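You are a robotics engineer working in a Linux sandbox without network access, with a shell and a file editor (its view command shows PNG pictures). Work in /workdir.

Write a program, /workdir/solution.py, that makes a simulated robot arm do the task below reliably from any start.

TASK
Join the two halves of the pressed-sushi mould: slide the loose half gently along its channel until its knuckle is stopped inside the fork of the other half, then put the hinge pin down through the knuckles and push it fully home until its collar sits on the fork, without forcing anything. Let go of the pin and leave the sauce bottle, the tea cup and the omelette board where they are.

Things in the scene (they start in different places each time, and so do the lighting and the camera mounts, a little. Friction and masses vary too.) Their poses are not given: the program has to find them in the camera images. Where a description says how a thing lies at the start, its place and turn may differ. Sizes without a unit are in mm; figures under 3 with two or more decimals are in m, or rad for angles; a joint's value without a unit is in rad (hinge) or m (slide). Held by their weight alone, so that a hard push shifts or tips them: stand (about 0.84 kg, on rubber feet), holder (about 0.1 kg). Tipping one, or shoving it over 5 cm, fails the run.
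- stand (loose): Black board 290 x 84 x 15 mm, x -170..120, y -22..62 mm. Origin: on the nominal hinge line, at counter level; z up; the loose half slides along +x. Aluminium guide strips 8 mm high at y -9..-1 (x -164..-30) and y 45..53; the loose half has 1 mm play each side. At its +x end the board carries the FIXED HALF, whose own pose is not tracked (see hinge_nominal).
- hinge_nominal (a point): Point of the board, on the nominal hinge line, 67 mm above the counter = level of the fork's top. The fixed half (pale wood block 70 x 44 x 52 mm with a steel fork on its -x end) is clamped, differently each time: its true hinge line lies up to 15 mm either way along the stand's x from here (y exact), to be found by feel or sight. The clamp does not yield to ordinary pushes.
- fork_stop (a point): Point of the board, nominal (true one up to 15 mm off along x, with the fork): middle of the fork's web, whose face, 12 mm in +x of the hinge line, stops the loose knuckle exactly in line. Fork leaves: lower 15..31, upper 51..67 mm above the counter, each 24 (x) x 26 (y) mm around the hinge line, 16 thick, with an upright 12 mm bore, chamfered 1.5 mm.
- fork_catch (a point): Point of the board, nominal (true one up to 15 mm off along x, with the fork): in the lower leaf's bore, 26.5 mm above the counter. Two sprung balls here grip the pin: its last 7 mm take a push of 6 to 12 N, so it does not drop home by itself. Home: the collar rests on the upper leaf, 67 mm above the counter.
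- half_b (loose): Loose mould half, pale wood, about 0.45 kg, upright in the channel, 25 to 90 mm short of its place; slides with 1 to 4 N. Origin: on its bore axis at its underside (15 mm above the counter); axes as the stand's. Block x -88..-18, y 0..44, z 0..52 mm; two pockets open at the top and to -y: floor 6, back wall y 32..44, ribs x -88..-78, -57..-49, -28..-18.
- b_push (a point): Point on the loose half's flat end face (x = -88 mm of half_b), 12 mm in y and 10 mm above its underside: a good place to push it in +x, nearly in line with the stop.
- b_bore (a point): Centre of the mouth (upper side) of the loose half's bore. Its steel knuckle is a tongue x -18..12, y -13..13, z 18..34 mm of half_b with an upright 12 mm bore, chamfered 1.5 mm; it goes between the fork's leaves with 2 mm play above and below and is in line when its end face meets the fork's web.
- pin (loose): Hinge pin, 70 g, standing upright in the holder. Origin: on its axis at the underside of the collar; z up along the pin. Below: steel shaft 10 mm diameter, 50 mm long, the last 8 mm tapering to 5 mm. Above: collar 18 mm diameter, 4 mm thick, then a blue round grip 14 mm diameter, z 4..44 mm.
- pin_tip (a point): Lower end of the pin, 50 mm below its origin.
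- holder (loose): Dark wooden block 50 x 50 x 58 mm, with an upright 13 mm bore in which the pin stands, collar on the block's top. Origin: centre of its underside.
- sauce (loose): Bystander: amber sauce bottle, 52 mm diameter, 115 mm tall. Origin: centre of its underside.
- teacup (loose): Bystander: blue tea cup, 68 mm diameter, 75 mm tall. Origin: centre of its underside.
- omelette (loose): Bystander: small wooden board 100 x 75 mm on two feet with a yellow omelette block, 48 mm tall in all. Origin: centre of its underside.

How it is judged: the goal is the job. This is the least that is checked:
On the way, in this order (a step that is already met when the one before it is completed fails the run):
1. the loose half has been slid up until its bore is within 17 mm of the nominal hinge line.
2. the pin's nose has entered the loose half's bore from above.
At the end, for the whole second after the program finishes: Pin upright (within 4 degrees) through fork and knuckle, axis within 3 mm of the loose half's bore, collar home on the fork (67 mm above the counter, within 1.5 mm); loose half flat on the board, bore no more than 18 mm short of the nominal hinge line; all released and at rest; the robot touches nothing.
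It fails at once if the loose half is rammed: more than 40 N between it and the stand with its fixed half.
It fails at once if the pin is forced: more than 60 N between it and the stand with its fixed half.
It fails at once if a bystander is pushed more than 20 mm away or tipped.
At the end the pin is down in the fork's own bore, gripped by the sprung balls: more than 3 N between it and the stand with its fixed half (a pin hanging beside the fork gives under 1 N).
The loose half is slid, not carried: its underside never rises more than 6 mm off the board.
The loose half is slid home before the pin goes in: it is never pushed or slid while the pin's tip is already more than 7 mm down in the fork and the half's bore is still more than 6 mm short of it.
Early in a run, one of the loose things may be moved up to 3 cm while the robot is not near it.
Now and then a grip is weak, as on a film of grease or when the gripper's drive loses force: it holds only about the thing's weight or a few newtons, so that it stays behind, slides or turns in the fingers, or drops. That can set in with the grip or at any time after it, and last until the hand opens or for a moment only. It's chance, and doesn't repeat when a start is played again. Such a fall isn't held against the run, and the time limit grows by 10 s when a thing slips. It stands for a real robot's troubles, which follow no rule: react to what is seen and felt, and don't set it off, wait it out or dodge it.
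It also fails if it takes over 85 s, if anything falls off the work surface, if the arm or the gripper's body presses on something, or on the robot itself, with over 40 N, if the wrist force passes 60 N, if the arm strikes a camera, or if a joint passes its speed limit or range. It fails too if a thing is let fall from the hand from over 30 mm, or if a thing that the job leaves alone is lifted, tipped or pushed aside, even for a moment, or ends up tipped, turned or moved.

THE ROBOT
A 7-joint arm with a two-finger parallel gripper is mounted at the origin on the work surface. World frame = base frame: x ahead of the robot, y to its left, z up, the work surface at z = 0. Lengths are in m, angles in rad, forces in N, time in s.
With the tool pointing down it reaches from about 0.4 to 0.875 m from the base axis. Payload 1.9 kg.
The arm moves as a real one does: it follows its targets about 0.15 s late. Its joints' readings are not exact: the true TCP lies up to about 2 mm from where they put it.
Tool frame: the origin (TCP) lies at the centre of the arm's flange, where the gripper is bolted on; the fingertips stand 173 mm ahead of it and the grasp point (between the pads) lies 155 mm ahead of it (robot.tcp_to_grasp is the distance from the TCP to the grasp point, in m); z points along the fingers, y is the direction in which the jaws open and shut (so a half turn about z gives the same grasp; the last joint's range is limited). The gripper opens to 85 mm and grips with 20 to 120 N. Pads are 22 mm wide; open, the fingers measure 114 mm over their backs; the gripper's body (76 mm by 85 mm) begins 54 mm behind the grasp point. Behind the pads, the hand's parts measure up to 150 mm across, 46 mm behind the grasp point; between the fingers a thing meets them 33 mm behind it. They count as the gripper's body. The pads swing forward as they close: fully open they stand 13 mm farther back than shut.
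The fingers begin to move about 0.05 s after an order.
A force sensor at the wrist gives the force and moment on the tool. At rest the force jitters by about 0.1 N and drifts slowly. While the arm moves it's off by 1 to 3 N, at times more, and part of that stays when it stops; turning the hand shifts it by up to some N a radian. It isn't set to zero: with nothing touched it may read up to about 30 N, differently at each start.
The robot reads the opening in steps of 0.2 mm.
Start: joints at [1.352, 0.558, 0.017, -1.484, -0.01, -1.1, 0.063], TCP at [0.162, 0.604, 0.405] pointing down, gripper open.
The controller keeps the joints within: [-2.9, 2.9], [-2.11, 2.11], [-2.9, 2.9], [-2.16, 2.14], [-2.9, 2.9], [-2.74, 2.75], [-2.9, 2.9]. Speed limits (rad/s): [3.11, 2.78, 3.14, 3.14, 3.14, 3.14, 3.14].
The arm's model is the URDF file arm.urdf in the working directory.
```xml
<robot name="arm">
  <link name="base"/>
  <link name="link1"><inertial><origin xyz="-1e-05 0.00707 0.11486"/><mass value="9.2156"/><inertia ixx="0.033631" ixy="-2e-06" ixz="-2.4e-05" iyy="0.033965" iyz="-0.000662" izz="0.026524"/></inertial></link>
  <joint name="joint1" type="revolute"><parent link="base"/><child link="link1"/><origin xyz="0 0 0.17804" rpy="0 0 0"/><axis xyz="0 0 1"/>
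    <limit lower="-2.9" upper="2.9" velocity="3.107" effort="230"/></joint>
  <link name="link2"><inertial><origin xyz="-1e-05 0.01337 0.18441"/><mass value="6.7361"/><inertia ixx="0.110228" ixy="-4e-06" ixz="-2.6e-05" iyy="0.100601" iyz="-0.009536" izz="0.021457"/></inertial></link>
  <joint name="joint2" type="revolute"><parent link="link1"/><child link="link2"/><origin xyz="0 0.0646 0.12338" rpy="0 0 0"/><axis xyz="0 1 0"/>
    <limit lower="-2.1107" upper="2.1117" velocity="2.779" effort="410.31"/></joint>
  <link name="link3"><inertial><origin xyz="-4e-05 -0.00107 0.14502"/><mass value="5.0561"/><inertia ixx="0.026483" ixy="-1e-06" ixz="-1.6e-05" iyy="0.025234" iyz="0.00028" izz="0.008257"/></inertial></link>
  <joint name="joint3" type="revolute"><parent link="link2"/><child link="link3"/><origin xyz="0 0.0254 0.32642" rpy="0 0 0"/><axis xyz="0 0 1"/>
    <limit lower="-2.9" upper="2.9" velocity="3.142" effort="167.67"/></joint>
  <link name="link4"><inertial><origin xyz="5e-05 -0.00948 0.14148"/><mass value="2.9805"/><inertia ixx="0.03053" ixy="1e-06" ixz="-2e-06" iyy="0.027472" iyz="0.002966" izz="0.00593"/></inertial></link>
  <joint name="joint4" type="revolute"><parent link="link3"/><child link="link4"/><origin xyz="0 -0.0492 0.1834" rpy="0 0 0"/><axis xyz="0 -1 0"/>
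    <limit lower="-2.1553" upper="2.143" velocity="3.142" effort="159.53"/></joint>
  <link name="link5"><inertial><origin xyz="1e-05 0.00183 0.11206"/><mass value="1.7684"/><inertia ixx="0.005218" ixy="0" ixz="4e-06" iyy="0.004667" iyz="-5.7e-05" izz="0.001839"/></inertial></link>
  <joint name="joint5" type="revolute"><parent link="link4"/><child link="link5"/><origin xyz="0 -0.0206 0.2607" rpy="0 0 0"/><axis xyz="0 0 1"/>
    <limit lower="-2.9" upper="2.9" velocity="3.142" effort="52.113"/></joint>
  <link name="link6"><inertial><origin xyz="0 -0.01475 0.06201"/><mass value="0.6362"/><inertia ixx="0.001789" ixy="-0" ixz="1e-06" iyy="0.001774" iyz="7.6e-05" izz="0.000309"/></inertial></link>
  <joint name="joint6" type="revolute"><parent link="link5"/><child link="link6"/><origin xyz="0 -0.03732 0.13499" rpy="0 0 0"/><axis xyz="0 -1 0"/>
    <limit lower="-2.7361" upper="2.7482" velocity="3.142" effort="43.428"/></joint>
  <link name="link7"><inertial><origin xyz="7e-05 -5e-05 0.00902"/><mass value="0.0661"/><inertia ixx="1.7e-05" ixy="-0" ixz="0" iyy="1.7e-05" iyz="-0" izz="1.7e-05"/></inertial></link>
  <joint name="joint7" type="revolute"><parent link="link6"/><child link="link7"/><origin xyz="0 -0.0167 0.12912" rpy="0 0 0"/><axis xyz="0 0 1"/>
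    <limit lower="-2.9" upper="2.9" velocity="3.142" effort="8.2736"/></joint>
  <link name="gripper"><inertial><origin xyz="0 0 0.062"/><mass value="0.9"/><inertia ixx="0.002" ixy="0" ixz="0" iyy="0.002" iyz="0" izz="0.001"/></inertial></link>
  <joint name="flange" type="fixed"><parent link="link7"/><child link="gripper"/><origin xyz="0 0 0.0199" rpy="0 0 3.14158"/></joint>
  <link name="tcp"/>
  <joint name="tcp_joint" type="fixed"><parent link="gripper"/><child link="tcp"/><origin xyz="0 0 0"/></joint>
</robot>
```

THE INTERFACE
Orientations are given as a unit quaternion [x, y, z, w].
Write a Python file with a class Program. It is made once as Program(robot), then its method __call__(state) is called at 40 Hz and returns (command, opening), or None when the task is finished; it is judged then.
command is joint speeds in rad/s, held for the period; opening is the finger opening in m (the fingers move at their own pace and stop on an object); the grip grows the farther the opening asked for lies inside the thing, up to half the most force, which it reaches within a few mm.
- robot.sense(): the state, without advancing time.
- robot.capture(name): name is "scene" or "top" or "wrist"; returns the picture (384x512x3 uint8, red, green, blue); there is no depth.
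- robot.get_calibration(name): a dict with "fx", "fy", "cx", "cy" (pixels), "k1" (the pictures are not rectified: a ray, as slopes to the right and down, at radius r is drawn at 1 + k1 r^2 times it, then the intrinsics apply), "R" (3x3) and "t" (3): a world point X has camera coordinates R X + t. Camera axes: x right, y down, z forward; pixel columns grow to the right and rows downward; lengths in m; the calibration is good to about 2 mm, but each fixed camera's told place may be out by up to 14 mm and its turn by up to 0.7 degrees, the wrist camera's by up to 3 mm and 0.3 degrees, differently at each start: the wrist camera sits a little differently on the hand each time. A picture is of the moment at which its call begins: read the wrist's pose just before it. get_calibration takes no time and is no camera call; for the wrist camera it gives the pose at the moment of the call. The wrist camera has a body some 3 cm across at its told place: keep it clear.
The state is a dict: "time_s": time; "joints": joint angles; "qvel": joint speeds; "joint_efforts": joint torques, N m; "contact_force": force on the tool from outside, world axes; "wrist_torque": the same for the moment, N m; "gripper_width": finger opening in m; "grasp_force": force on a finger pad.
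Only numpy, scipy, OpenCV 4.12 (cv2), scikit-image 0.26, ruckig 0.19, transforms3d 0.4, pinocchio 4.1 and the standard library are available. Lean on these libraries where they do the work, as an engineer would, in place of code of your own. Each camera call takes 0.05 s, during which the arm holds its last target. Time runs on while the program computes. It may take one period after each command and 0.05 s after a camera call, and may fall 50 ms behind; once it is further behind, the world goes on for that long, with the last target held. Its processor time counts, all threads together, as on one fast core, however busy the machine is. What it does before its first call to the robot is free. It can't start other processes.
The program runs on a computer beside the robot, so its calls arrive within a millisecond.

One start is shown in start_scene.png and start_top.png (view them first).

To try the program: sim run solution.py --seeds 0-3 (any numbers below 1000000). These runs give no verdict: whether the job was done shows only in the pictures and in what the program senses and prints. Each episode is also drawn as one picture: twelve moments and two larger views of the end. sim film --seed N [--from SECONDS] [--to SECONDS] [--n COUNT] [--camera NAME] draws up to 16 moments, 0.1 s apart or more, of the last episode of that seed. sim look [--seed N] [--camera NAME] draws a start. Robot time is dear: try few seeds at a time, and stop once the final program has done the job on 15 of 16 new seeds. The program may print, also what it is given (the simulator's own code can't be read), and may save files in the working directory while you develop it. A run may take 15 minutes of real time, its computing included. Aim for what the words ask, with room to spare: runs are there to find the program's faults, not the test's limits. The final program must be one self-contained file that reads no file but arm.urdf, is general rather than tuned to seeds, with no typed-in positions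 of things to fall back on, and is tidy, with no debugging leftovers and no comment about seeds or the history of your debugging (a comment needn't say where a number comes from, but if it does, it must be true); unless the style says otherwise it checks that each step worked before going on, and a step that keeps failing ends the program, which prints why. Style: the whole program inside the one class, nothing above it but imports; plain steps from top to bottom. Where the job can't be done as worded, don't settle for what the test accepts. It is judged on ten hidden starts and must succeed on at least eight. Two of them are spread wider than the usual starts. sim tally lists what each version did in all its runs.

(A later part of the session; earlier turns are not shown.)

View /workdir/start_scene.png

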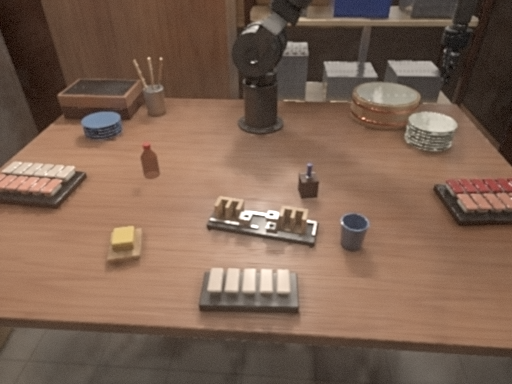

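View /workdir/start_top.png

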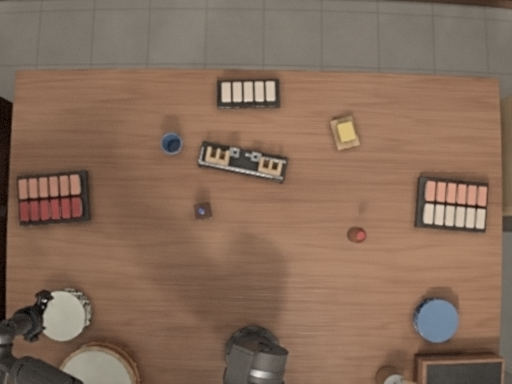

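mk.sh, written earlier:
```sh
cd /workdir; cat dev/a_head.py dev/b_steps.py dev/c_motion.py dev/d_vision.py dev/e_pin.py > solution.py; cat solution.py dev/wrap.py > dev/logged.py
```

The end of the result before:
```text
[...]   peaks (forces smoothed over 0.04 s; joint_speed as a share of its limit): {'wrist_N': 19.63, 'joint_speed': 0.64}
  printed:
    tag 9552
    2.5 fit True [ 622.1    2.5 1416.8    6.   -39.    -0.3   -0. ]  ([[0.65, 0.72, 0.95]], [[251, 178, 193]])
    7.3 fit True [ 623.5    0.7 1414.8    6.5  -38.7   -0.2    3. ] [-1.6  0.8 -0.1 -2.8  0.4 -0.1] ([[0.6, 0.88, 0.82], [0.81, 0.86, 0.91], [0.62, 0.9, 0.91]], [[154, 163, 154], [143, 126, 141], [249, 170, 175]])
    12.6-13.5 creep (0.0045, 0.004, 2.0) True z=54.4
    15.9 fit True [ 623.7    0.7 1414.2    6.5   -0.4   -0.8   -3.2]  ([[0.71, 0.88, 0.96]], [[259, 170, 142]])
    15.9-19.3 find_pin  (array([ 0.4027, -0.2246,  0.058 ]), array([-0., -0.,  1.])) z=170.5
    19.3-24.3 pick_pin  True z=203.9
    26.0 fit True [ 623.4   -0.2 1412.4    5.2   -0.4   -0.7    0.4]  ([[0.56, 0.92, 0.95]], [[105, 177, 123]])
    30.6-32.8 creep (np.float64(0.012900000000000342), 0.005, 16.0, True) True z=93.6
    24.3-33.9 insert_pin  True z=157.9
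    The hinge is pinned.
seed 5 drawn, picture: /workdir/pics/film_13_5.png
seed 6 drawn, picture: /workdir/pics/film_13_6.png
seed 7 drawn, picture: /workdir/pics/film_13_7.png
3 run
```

```bash
cd /workdir; python3 dev/hand.py 6053 3130 9552; python3 dev/t4.py 6053 3130 9552; python3 - <<'E'
import pickle,numpy as np
np.set_printoptions(precision=1,suppress=True,linewidth=200)
for t in (6053,3130,9552,5212):
    L=np.array(pickle.load(open(f'dev/run_{t}.pkl','rb'))['log'])
    w=L[(L[:,0]>20)&(L[:,12]<.0145)&(L[:,12]>.01)&(L[:,13]<50)]
    print(t,w[::3][:,[0,13]].T)
L=np.array(pickle.load(open(f'dev/run_6053.pkl','rb'))['log'])
i0=np.searchsorted(L[:,0],22.4)
for i in range(i0,i0+70,4): print('%.2f'%L[i,0],(L[i-6,20:27]-L[i0,20:27])*1e3,(L[i,27:34]-L[i-6,20:27])*1e3,(L[i,6:9]-L[i-6,1:4])*1e3,L[i,14:16]*1e3)
E
```

View /workdir/pics/film_13_7.png

View /workdir/dev/m2.png

```text
9 [235 311] 10 [235 311] 11 [236 311] 12 [235 311] 13 [235 311] 14 [235 311] 15 [225 311] 
9 [246 321] 10 [244 319] 14 [246 321] 15 [246 321] 16 [245 321] 17 [245 319] 18 [245 319] 19 [245 319] 20 [245 315] 
9 [243 319] 10 [242 319] 11 [242 319] 12 [242 320] 13 [242 320] 14 [242 320] 15 [242 320] 
6053 [[37.4]
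 [ 0. ]]
3130 [[23.4 23.5 23.6 23.6 23.7 23.8 23.9 23.9 24.  24.1 24.1 24.2 24.3 24.4 24.5 24.6 24.6 24.7 24.8 24.9 24.9 25.  25.1 25.2 25.2 25.3 25.4 46.6]
 [14.  11.3 11.1 11.1 11.1 11.1 11.1 11.1 11.1 11.  10.9 10.9 10.8 10.7 10.7 10.7 10.7 10.7 10.7 10.6 10.6 10.6 10.5 10.4 10.4 10.2 10.9  0. ]]
9552 []
5212 [[23.  23.  23.1 23.2 23.3 23.3 23.4 23.5 23.6 23.6 23.7 23.8 23.9 24.  24.1 24.1]
 [ 5.9  2.8  2.6  2.6  2.4  2.1  1.9  2.4  2.6  2.6  2.6  2.6  2.6  2.6  2.6  2.6]]
22.40 [ 0.  0.  0.  0.  0.  0. -0.] [-0.  -0.7 -0.9  0.7 -0.1 -0.  -0. ] [-1.3 -0.6  0.6] [-1.7 -0. ]
22.50 [ 0.  0.  0.  0.  0.  0. -0.] [-0.1 -0.7 -0.9  0.7 -0.1 -0.  -0. ] [-1.3 -0.6  0.6] [-1.6  0. ]
22.65 [ 0.  0.  0.  0.  0.  0. -0.] [-0.  -0.7 -0.9  0.7 -0.1 -0.  -0. ] [-1.3 -0.6  0.6] [-1.4  0.1]
22.75 [ 0.8 -4.5  0.   0.7 -6.3 -2.5  5.7] [-0.9  3.6 -0.8 -0.   6.2  2.5 -3.5] [-1.3 -0.6 -1.6] [-1.2  0.2]
22.85 [  1.9 -10.4   0.    1.7 -14.5  -5.8  13.2] [-2.   6.  -0.8 -1.  10.5  5.8 -3.4] [-1.3 -1.  -2.9] [-1.   0.3]
22.95 [  3.  -16.3   0.    2.7 -22.8  -9.2  20.6] [-3.1  4.1 -0.8 -2.   7.1  3.9 -2.8] [-2.3 -1.1 -2.2] [-0.7  0.5]
23.05 [  4.3 -22.2   0.    3.7 -30.9 -12.7  28.2] [-4.3  1.5 -0.8 -3.1  5.1  2.8 -2.3] [-2.9 -1.1 -1.2] [-0.3  0.7]
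23.15 [  5.7 -27.9   0.    5.1 -39.1 -16.4  36. ] [-5.   0.3 -0.8 -4.4  3.7  2.1 -2. ] [-3.6 -0.9 -0.9] [0.3 0.8]
23.25 [  7.1 -33.6   0.    6.7 -47.2 -20.2  43.9] [-3.7 -0.  -0.8 -6.1  2.8  1.6 -1.8] [-3.8  0.2 -1. ] [0.9 0.9]
23.35 [  8.4 -39.    0.    8.7 -55.2 -24.3  51.9] [-2.2 -0.1 -0.8 -4.6  2.2  1.1 -1.7] [-2.2  0.7 -0.7] [1.4 0.8]
23.45 [  9.4 -44.3   0.   11.1 -63.2 -28.6  59.5] [-1.1 -0.1 -0.8 -2.5  2.1  1.3 -2. ] [-0.2  0.6 -0.3] [1.4 0.8]
23.60 [  9.8 -47.    0.   12.  -67.2 -30.7  63.1] [-0.2 -1.3 -0.8 -0.8  1.   0.6 -1. ] [1.2 0.5 0.6] [1.3 0.7]
23.70 [  9.8 -47.    0.   12.  -67.2 -30.7  63.1] [ 0.2 -2.5 -0.8  0.  -3.1 -1.3  2.9] [1.  0.4 1.4] [1.1 0.6]
23.80 [ 11.1 -58.9   0.   13.8 -82.7 -37.9  76. ] [-0.2  1.8 -0.8 -0.1  1.1  0.5 -0.7] [ 0.8  0.3 -0.6] [1.  0.6]
23.90 [ 12.5 -70.7   0.   15.8 -97.9 -45.3  88.8] [-0.2  1.1 -0.8  0.   2.2  1.  -1.8] [ 1.1  0.2 -0.4] [0.8 0.6]
24.00 [  13.9  -82.4    0.    17.9 -113.   -53.   101.5] [-0.2  0.1 -0.8  0.   2.5  1.2 -2.1] [1.3 0.2 0.1] [0.6 0.5]
24.10 [  15.3  -94.1    0.    20.2 -127.8  -60.9  113.9] [-0.2 -0.   0.1  0.1  2.5  1.3 -2.2] [ 1.4  0.5 -0.1] [0.5 0.5]
24.20 [  16.8 -105.7    0.    22.6 -142.3  -69.   126.2] [-0.4  1.5  0.5 -0.2  5.2  2.9 -4.7] [ 1.5  0.6 -1. ] [0.4 0.4]
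```

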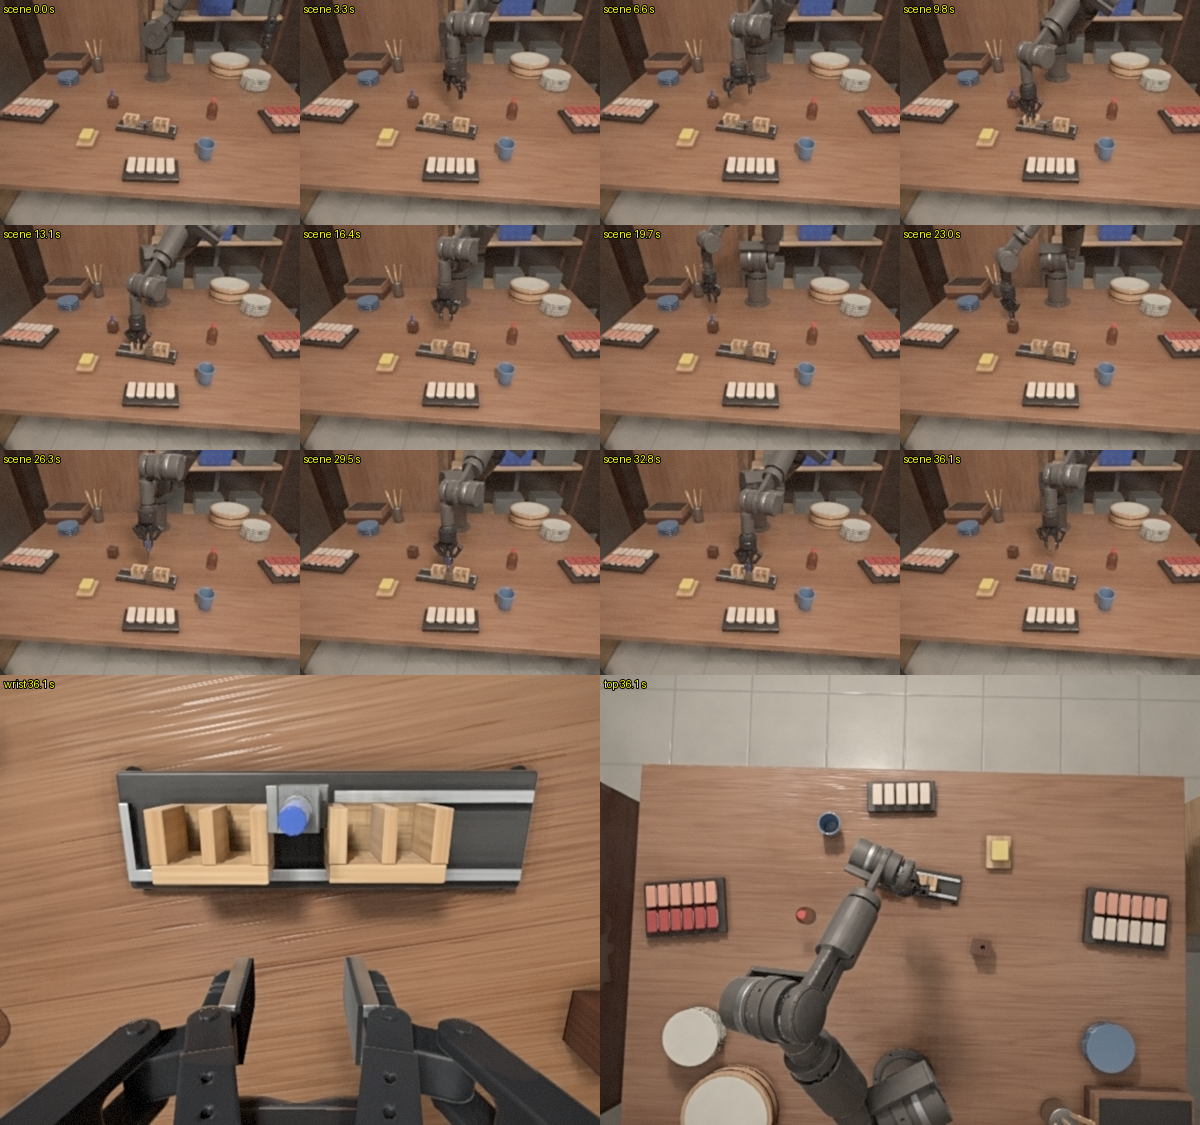

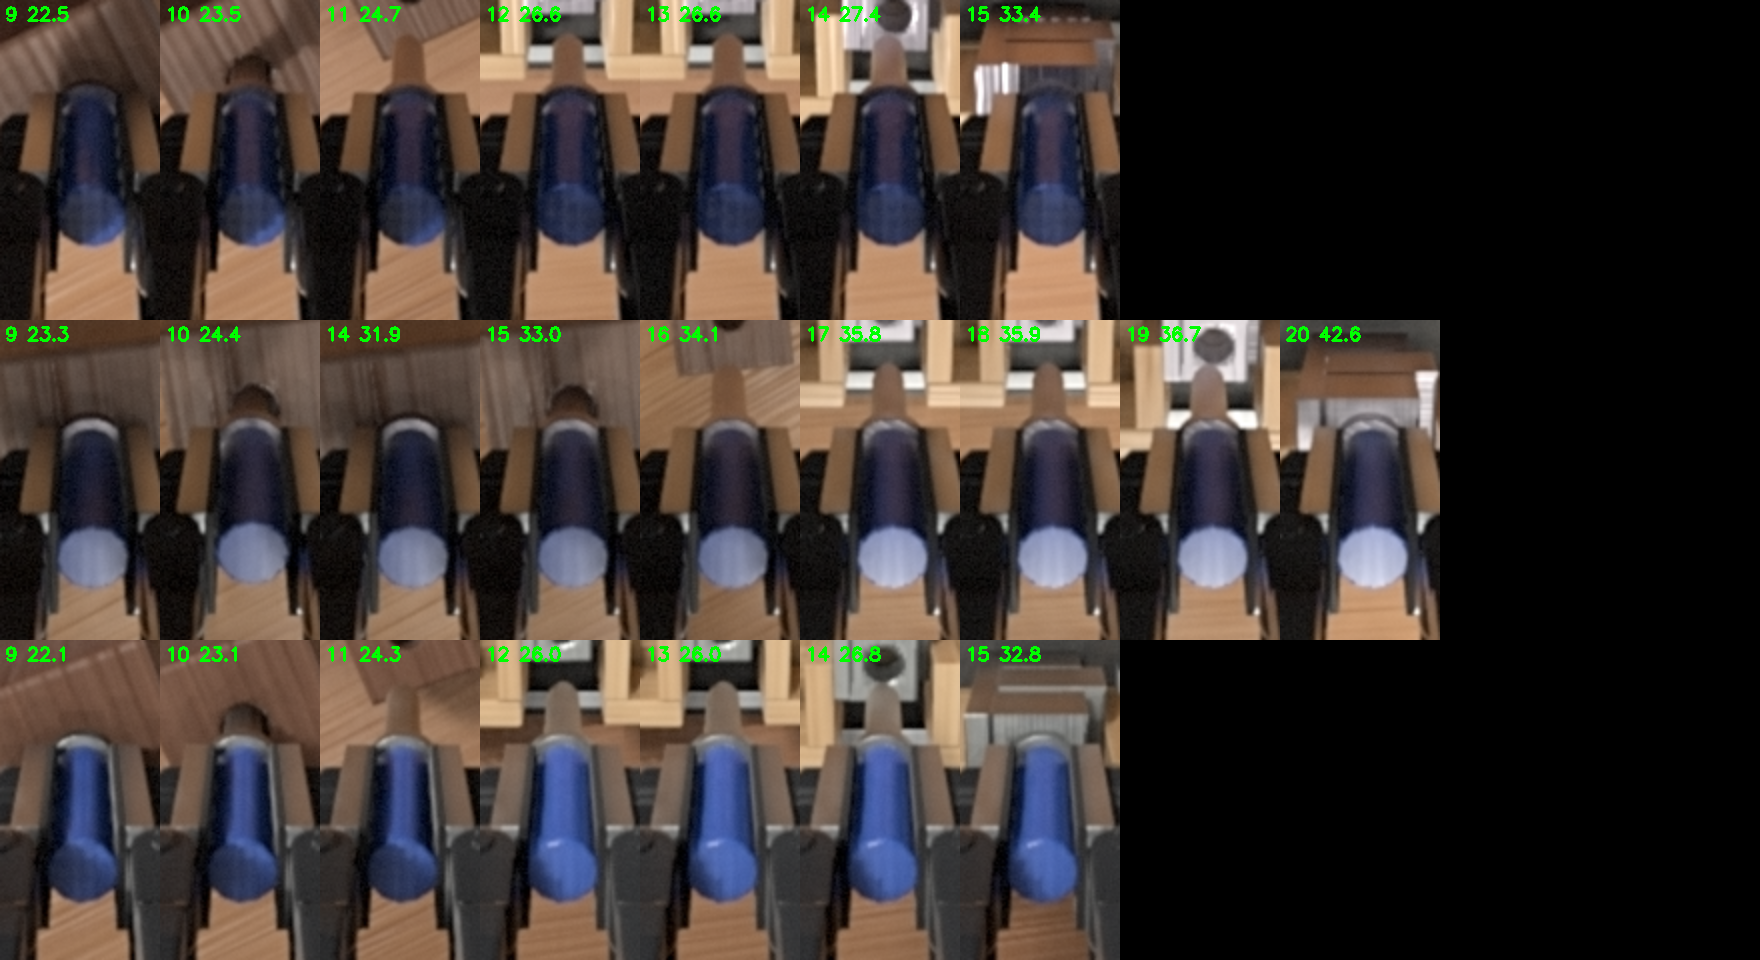

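```bash
cd /workdir; PYTHONPATH=dev python3 - <<'E'
from sub import sub
sub('dev/e_pin.py','''        return np.flatnonzero(runs == indigo.argmax())[[0, -1]]
''','''        first, last = np.flatnonzero(runs == indigo.argmax())[[0, -1]]
        fading = np.diff((blue - red)[last - 4:last + 9])       # glare can pale the top face
        return np.array([first, last - 4 + fading.argmin()])
''','''        jitter = np.array([3.0, 1.0])               # the collar end mirrors its surroundings
        if (abs(rows - self.grasped_rows) <= 2 * jitter).all():
''','''        if abs(rows[1] - self.grasped_rows[1]) <= 2:
''','''        spread = np.array([0.01, 0.06])
''','''        jitter = np.array([3.0, 1.0])               # the collar end mirrors its surroundings
        spread = np.array([0.01, 0.06])
''')
s=open('dev/e_pin.py').read()
a=s.index("        bluish = cv2");b=s.index("    def sight_grip")
s=s[:a]+'''        pixel_mm2 = (1000 * distance / view["fx"]) ** 2
        for level in (0.08, 0.16):
            bluish = cv2.morphologyEx(np.uint8(blue - red > level * (blue + red + 40)),
                                      cv2.MORPH_CLOSE, np.ones((5, 5), np.uint8))
            count, labels, stats, _ = cv2.connectedComponentsWithStats(bluish)
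            area = stats[:, cv2.CC_STAT_AREA] * pixel_mm2
            indigo_area = np.bincount(labels[indigo], minlength=count) * pixel_mm2
            indigo_area[(area > 1500) | (indigo_area < 0.35 * area)] = 0
            if indigo_area.max() > 60:
                pixels = cv2.findNonZero(np.uint8(labels == indigo_area.argmax()))
                return cv2.convexHull(pixels)[:, 0].astype(float)
        return None

'''+s[b:]
open('dev/e_pin.py','w').write(s)
s=open('dev/b_steps.py').read()
a=s.index("        seated = False\n        if not (yield from self.lower(home[2] + 0.009");b=s.index("        yield from self.let_go()\n        return seated")
s=s[:a]+'''        slip = self.measure_slip()
        seated = False
        if slip is not None:
            height = self.pose_over_hinge((slip[0], 0), home[3])[2]
            yield from self.lower(height + 0.008, 0.016, 4, yielding=True)
            if (yield from self.lower(height - 0.004, 0.005, self.HOME_FORCE, yielding=True)):
                slip = self.measure_slip()
                collar = self.hand().act(self.grasped[0])
                seated = slip is not None and not slip.any() and abs(collar[2] - self.FORK_TOP) < 0.002
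'''+s[b:]
open('dev/b_steps.py','w').write(s)
sub('dev/c_motion.py',"0.001 * (across","0.0015 * (across")
E
cat > dev/drop.py <<'E'

Logged=Program
class Program(Logged):
    t_drop=None
    def carry_pin(s):
        if s.t_drop is None: s.t_drop=s.state['time_s']+WHEN
        return (yield from super().carry_pin())
    def best_pose(s,p,pen):
        r=super().best_pose(p,pen);print('best',r,np.round(s.clearance(r,s.obstacles())*1e3));return r
    def __call__(s,st):
        out=super().__call__(st)
        if out is not None and s.t_drop and 0<st['time_s']-s.t_drop<LONG: return out[0],0.016
        return out
E
sh dev/mk.sh; python3 dev/t4.py 6053 3130 9552 5212 9694 6297; (cat dev/logged.py dev/drop.py; echo "WHEN=0.6;LONG=0.4") > dev/dropped.py; sim run dev/dropped.py --seeds 8-9
```

```text
9 [235 312] 10 [235 312] 11 [236 312] 12 [235 311] 13 [235 311] 14 [235 311] 15 [225 312] 
9 [246 323] 10 [244 320] 14 [246 323] 15 [246 322] 16 [245 323] 17 [245 323] 18 [245 323] 19 [245 323] 20 [245 322] 
9 [243 319] 10 [242 319] 11 [242 319] 12 [242 319] 13 [242 319] 14 [242 319] 15 [242 320] 
9 [245 322] 10 [227 288] 14 [246 323] 15 [245 323] 16 [245 323] 17 [245 323] 18 [245 323] 19 [245 323] 20 [244 323] 
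9 [243 321] 10 [243 321] 11 [243 321] 12 [243 320] 13 [243 320] 14 [243 320] 15 [243 320] 
9 [240 313] 10 [240 313] 14 [241 314] 15 [240 314] 16 [260 314] 17 [241 314] 18 [241 314] 19 [251 314] 20 [240 314] 
seed 8: stopped at 85.00 s: out of time (85.0 s, 2.58 s of it while the program computed)
  peaks (forces smoothed over 0.04 s; joint_speed as a share of its limit): {'wrist_N': 20.29, 'joint_speed': 0.65}
  printed:
    tag 778
    2.3 fit True [ 547.1  152.8 1746.8  -10.5  -73.6    0.    -4.5]  ([[0.72, 0.81, 0.94]], [[224, 178, 183]])
    7.3 fit True [ 549.1  152.  1748.6  -11.9  -73.3   -0.2   -3.8] [-1.7  2.   0.2  0.5  2.   0.6] ([[0.62, 0.73, 0.81], [0.59, 0.7, 0.9], [0.69, 0.82, 0.95]], [[138, 150, 67], [151, 142, 103], [224, 170, 175]])
    14.0-14.9 creep (0.0045, 0.004, 2.0) True z=54.1
    17.3 fit True [ 549.2  152.1 1749.   -10.    -0.5   -0.2   -0.5]  ([[0.73, 0.86, 0.99]], [[251, 170, 133]])
    17.3-21.3 find_pin  (array([ 0.576 , -0.4108,  0.058 ]), array([0., 0., 1.])) z=170.4
    21.3-26.3 pick_pin  True z=206.0
    28.4 fit True [ 549.   151.4 1744.4  -11.4   -0.4   -0.3    2.6]  ([[0.63, 0.91, 0.99]], [[109, 177, 123]])
    28.4 SLIP None [242 321] 0.0
    26.3-28.4 insert_pin  False z=214.7
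    The pin is not home yet; looking for it again.
    28.4-31.8 find_pin  (array([ 0.7012, -0.0775,  0.0218]), array([ 0.3027,  0.8687, -0.3921])) z=170.7
    best [ 0.7091 -0.055   0.0224 -1.9061 -0.6513] [79. 78. 78. 68. 37. 37. 49. 38. 92. 54. 66.]
    31.8-42.0 pick_pin  True z=206.4
    best [0.5524 0.1609 0.0867 1.2208 1.3234] [ 6.  6. 14. 10. 35.  9. 20. 42. 18. 44. 56.]
    48.2-49.6 creep (np.float64(0.020000000000000004), 0.012, 6, True) True z=130.6
    The pin's tip missed the bore; trying beside it.
    50.4-51.9 creep (np.float64(0.020000000000000004), 0.012, 6, True) True z=130.3
    The pin's tip missed the bore; trying beside it.
    54.4-55.4 creep (np.float64(0.02990000000000037), 0.016, 4, True) True z=112.7
    42.0-62.5 insert_pin  False z=154.9
    The pin is not home yet; looking for it again.
    62.5-66.1 find_pin  (array([0.6068, 0.1446, 0.0185]), array([ 0.9   ,  0.2847, -0.3301])) z=171.0
    best [0.6302 0.152  0.0224 0.3063 0.6294] [43. 38. 57. 52. 37. 37. 37. 31. 36. 54. 81.]
    66.1-74.5 pick_pin  True z=205.2
    best [ 0.5534  0.1637  0.0891 -1.9208 -1.2807] [  7.   8.  13.  18.  13.  39.  25.  43. 108.  48.  61.]
    81.2-82.0 creep (np.float64(0.020000000000000018), 0.012, 6, True) True z=140.2
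    The pin's tip missed the bore; trying beside it.
    82.7-83.7 creep (np.float64(0.020000000000000018), 0.012, 6, True) True z=139.6
    The pin's tip missed the bore; trying beside it.
seed 9: ran (59.67 s, 1.84 s of it while the program computed)
  peaks (forces smoothed over 0.04 s; joint_speed as a share of its limit): {'wrist_N': 25.13, 'joint_speed': 0.64}
  printed:
    tag 8765
    2.6 fit True [ 518.5  -88.2 1745.    -6.7  -50.7    0.3   -4.3]  ([[0.83, 0.88, 0.83]], [[250, 180, 175]])
    7.5 fit True [ 518.9  -87.3 1744.3   -6.6  -50.5    0.    -5. ] [0.7 1.7 0.  3.6 0.3 0.1] ([[0.98, 0.87, 0.85], [0.87, 0.88, 0.83], [0.75, 0.89, 0.81]], [[115, 131, 104], [211, 176, 177], [216, 170, 175]])
    13.3-14.2 creep (0.0045, 0.004, 2.0) True z=54.0
    16.6 fit True [ 519.   -87.3 1744.2   -6.2   -0.6    0.5    0.9]  ([[0.79, 0.85, 0.9]], [[245, 170, 134]])
    16.6-20.2 find_pin  (array([0.5989, 0.2312, 0.058 ]), array([ 0., -0.,  1.])) z=170.5
    20.2-25.2 pick_pin  True z=205.9
    26.9 fit True [ 519.   -88.  1742.6   -7.2   -0.7    0.3   -1.2]  ([[0.69, 0.9, 0.86]], [[111, 177, 139]])
    27.0 SLIP None [243 320] 0.0
    25.2-27.0 insert_pin  False z=214.4
    The pin is not home yet; looking for it again.
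    27.0-29.7 find_pin  (array([ 0.5939, -0.0247,  0.0055]), array([-0.01  , -0.9564,  0.2917])) z=170.7
    best [ 0.5936 -0.0496  0.0224  1.5603 -0.6374] [ 66.  26.  65.  24.  37.   1.  22.  55.  96.  95. 124.]
    29.7-39.4 pick_pin  True z=205.2
    best [ 0.5173 -0.0782  0.0961  1.7426  0.6382] [ 11.  13.  27.  26.  52.  44.  59. 105.  79. 163. 203.]
    43.5-44.6 creep (np.float64(0.020000000000000018), 0.012, 6, True) True z=143.1
    The pin's tip missed the bore; trying beside it.
    47.0-48.1 creep (np.float64(0.02990000000000037), 0.016, 4, True) True z=120.4
    48.1-53.0 creep (np.float64(0.028735063533211716), 0.005, 16.0, True) True z=98.5
    39.4-54.1 insert_pin  False z=159.8
    The pin is not home yet; looking for it again.
    54.1-58.0 find_pin  (array([0.5175, 0.0567, 0.0077]), array([ 0.4071, -0.8867,  0.2191])) z=170.5
    Giving up: there is no room or reach to handle the pin as it lies
seed 8 drawn, picture: /workdir/pics/film_15_8.png
seed 9 drawn, picture: /workdir/pics/film_15_9.png
2 run
```

```bash
cd /workdir; python3 dev/show.py 8765 27.2 60
```

View /workdir/dev/m.png

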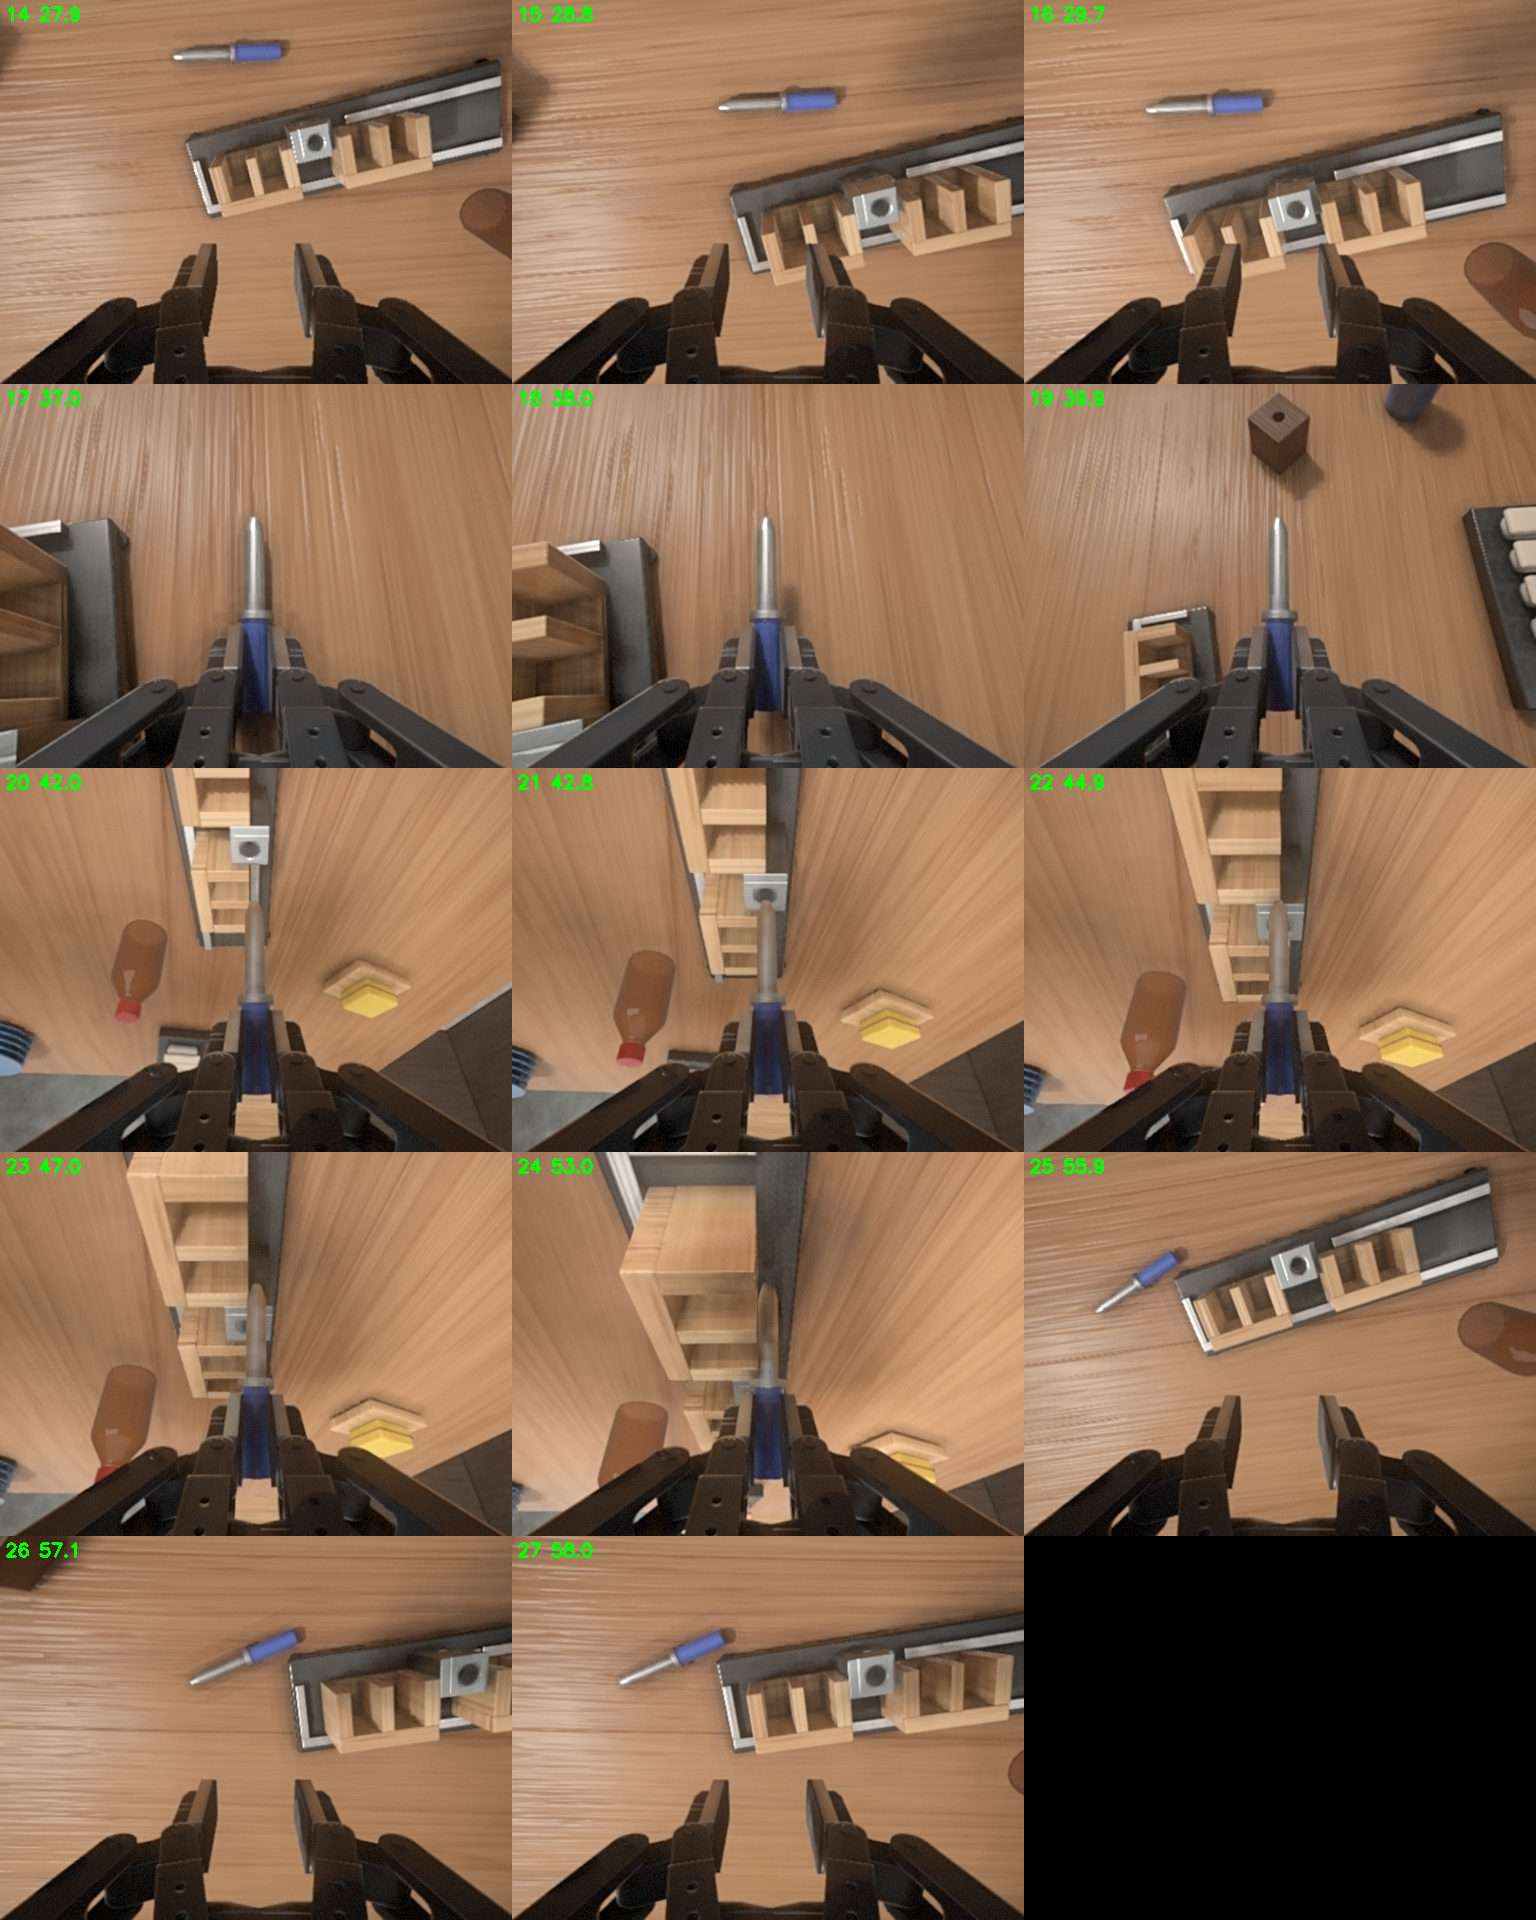

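```bash
cd /workdir; PYTHONPATH=dev python3 - <<'E'
from sub import sub
s=open('dev/b_steps.py').read()
a=s.index("        for place, height in places:");b=s.index("    def pick_pin")
s=s[:a]+'''        for place, height in places:
            view = yield from self.look_at(place, self.bearing(place), height)
            place = self.sight_grip(view, 0.07)
            if place is not None:
                pin = ((yield from self.measure_standing_pin(place))
                       or (yield from self.measure_fallen_pin(view)))
                if pin:
                    self.pin_last_at = pin[0]
                    return pin
        raise self.Failed("the pin was not found")

    def look_from_both_sides(self, place, yaw, aside):
        """Two wrist pictures of the grip near place, or None unless it is seen in both."""
        views = []
        for side in (aside, -aside):
            views.append((yield from self.look_at(place + self.turn(yaw) @ [0, side, 0], yaw, 0.17)))
            if self.sight_grip(views[-1], place[2]) is None:
                return None
        return views

    def measure_standing_pin(self, place):
        """Origin and axis of the pin if it stands in the hinge or the holder, else None."""
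        in_hinge = np.linalg.norm(place[:2] - self.mould[:2]) < 0.025
        if not (in_hinge or self.holder is None or np.linalg.norm(place[:2] - self.holder) < 0.03):
            return None
        views = yield from self.look_from_both_sides(place, self.bearing(place), 0.035)
        if views is None:
            return None
        origin, axis, _ = self.fit_pin(views, place)
        if origin[2] < (self.FORK_TOP if in_hinge else self.HOLDER_TOP) - 0.008:
            return None
        if not in_hinge:
            origin[2] = self.HOLDER_TOP
            self.holder = origin[:2]
        return origin, axis

    def measure_fallen_pin(self, view):
        """Origin and axis of a fallen pin seen in view, from pictures on either side of it."""
        place = self.sight_grip(view, 0.02)
        if place is None:
            return None
        _, axis = self.fit_fallen_pin([view], place)
        yaw = self.outward(self.bearing(axis), place)
        views = yield from self.look_from_both_sides(place, yaw, 0.09)
        if views is None:
            return None
        origin, axis = self.fit_fallen_pin(views, place)
        print('RAW', origin, axis)
        if origin[2] < 0.015 and abs(axis[2]) < 0.14:       # at rest on its collar and its grip's end
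            origin[2] = 0.009
            axis = self.turn(self.bearing(axis)) @ [np.cos(0.05), 0, -np.sin(0.05)]
        return origin, axis

'''+s[b:]
open('dev/b_steps.py','w').write(s)
sub('dev/b_steps.py','''        bearing = self.bearing(self.mould)
        return bearing + (self.mould[2] - bearing) % np.pi - np.pi / 2
''','''        return self.outward(self.mould[2] + np.pi / 2, self.mould)

    def outward(self, yaw, place):
        """Yaw or its opposite, whichever points away from the base at place."""
        return yaw - np.pi * round((yaw - self.bearing(place)) / np.pi)
''')
E
sh dev/mk.sh; cat > dev/t5.py <<'E'
import pickle,sys,time,numpy as np,cv2,pinocchio
exec(open('solution.py').read())
np.set_printoptions(precision=3,suppress=True,linewidth=200)
class R:
    tcp_to_grasp=.1547
    def sense(s): return dict(joints=np.array([1.352, 0.558, 0.017, -1.484, -0.01, -1.1, 0.063]),gripper_width=0)
def load(tag,holder):
    D=pickle.load(open(f'dev/run_{tag}.pkl','rb'))
    V=[dict(v,hand=pinocchio.SE3(v['hand']),image=v['image'].astype(np.float32)) for v in D['views']]
    P=Program(R());P.mount_error=D['mount'];P.mould=D['mould'];P.overview=V[0];P.holder=np.array(holder)
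    _,o,y=P.match(V[0],P.STAND_LOOK,np.array([.55,0,.04]),(.42,.42),np.radians(np.arange(0,180,6)),5)
    P.overview_error=P.on_part(0,P.BOARD_MIDDLE)-o-P.turn(y)@P.BOARD_MIDDLE
    return P,V
P,V=load(8765,[.599,.231])
v=V[17];print(P.grip_rows(v))
ims=[]
for sl in (-.05,.095):
    a=np.array([-.01,-np.cos(sl),np.sin(sl)]);o=np.array([.5937,-.0237,.009])
    px=P.grip_pixels(v,o,a);print(sl,px[:,1].min(),px[:,1].max(),P.project(v,o-.05*a+[0,0,.0025]))
print([(r,int(v['image'][r,251:256,2].mean())) for r in range(128,140)])
for tag,h in ((8765,[.599,.231]),(3130,[.377,-.234]),(5212,[.497,.379])):
    P,V=load(tag,h);O=P.obstacles();im=cv2.resize(V[0]['image'][...,::-1].astype(np.uint8),None,fx=2,fy=2)
    for p,u in zip(O,P.project(V[0],np.c_[O[:,:2]-P.overview_error[:2],O[:,0]*0+.05])): cv2.circle(im,tuple((u*2).astype(int)),1,(0,255,0) if p[2]>.1 else (255,0,0),-1)
    ims.append(im[100:650])
    rng=np.random.default_rng(0);res=[]
    P.obstacles=lambda:O
    while len(res)<30:
        u=rng.random();o=np.r_[u*np.array(h)+(1-u)*P.mould[:2]+rng.normal(0,.07,2),.009];a=P.turn(rng.uniform(-3.14,3.14))@[1,0,-.05]
        if min(np.linalg.norm(O[:,:2]-(o+s*a)[:2],axis=1).min() for s in (-.05,-.025,0,.02,.044))<.014: continue
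        P.joints=np.array([.7,.5,-.7,-1.5,.3,-1.1,-.3]);P.pose=np.array([.55,0,.2,0,0.]);P.joints=P.solve(P.pose,P.joints,30)
        list(P.move([*o[:2],.17,P.outward(P.bearing(a),o),0]))
        try:
            st='pick';g=P.grasp_pose(o,a);list(P.move(P.above(g)));H=P.frame(g);P.grasped=(H.actInv(o),a@H.rotation)
            st='ins';yaws=P.facing()+np.radians(np.arange(-180,181,15));P.best_pose([P.pose_over_hinge((0,0),e) for e in yaws],.1*abs(yaws-P.pose[3]));st='ok'
        except P.Failed: print(st,'r %.2f'%np.hypot(*o[:2]),'radial %.2f'%(a[:2]@o[:2]/np.hypot(*o[:2])),'near %.3f'%np.linalg.norm(O[:,:2]-(o+.026*a)[:2],axis=1).min())
        res.append(st)
    print(tag,res.count('ok'))
cv2.imwrite('dev/m.png',np.vstack(ims))
E
python3 dev/t5.py
```

View /workdir/dev/m.png

```text
[234 327]
-0.05 234.65765624866168 327.4493678035865 [252.316 132.349]
0.095 232.22586575860515 326.8650015519104 [252.246 139.206]
[(128, 88), (129, 88), (130, 89), (131, 95), (132, 120), (133, 160), (134, 199), (135, 217), (136, 226), (137, 230), (138, 229), (139, 230)]
pick r 0.48 radial -1.00 near 0.039
pick r 0.61 radial 0.66 near 0.018
pick r 0.57 radial 0.42 near 0.041
pick r 0.40 radial -0.86 near 0.096
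pick r 0.56 radial -1.00 near 0.020
8765 25
pick r 0.44 radial -0.95 near 0.094
pick r 0.40 radial -0.92 near 0.085
pick r 0.49 radial -0.97 near 0.072
pick r 0.47 radial 0.69 near 0.031
pick r 0.47 radial 0.77 near 0.032
pick r 0.35 radial -0.96 near 0.194
pick r 0.44 radial -0.99 near 0.106
pick r 0.49 radial -0.10 near 0.031
pick r 0.45 radial -0.78 near 0.079
pick r 0.46 radial 0.30 near 0.037
pick r 0.43 radial 0.63 near 0.026
pick r 0.43 radial -0.89 near 0.098
pick r 0.44 radial 0.86 near 0.038
3130 17
pick r 0.48 radial -0.95 near 0.157
pick r 0.54 radial 1.00 near 0.060
pick r 0.43 radial -0.71 near 0.199
pick r 0.63 radial -0.99 near 0.018
pick r 0.56 radial -0.22 near 0.059
5212 25
```

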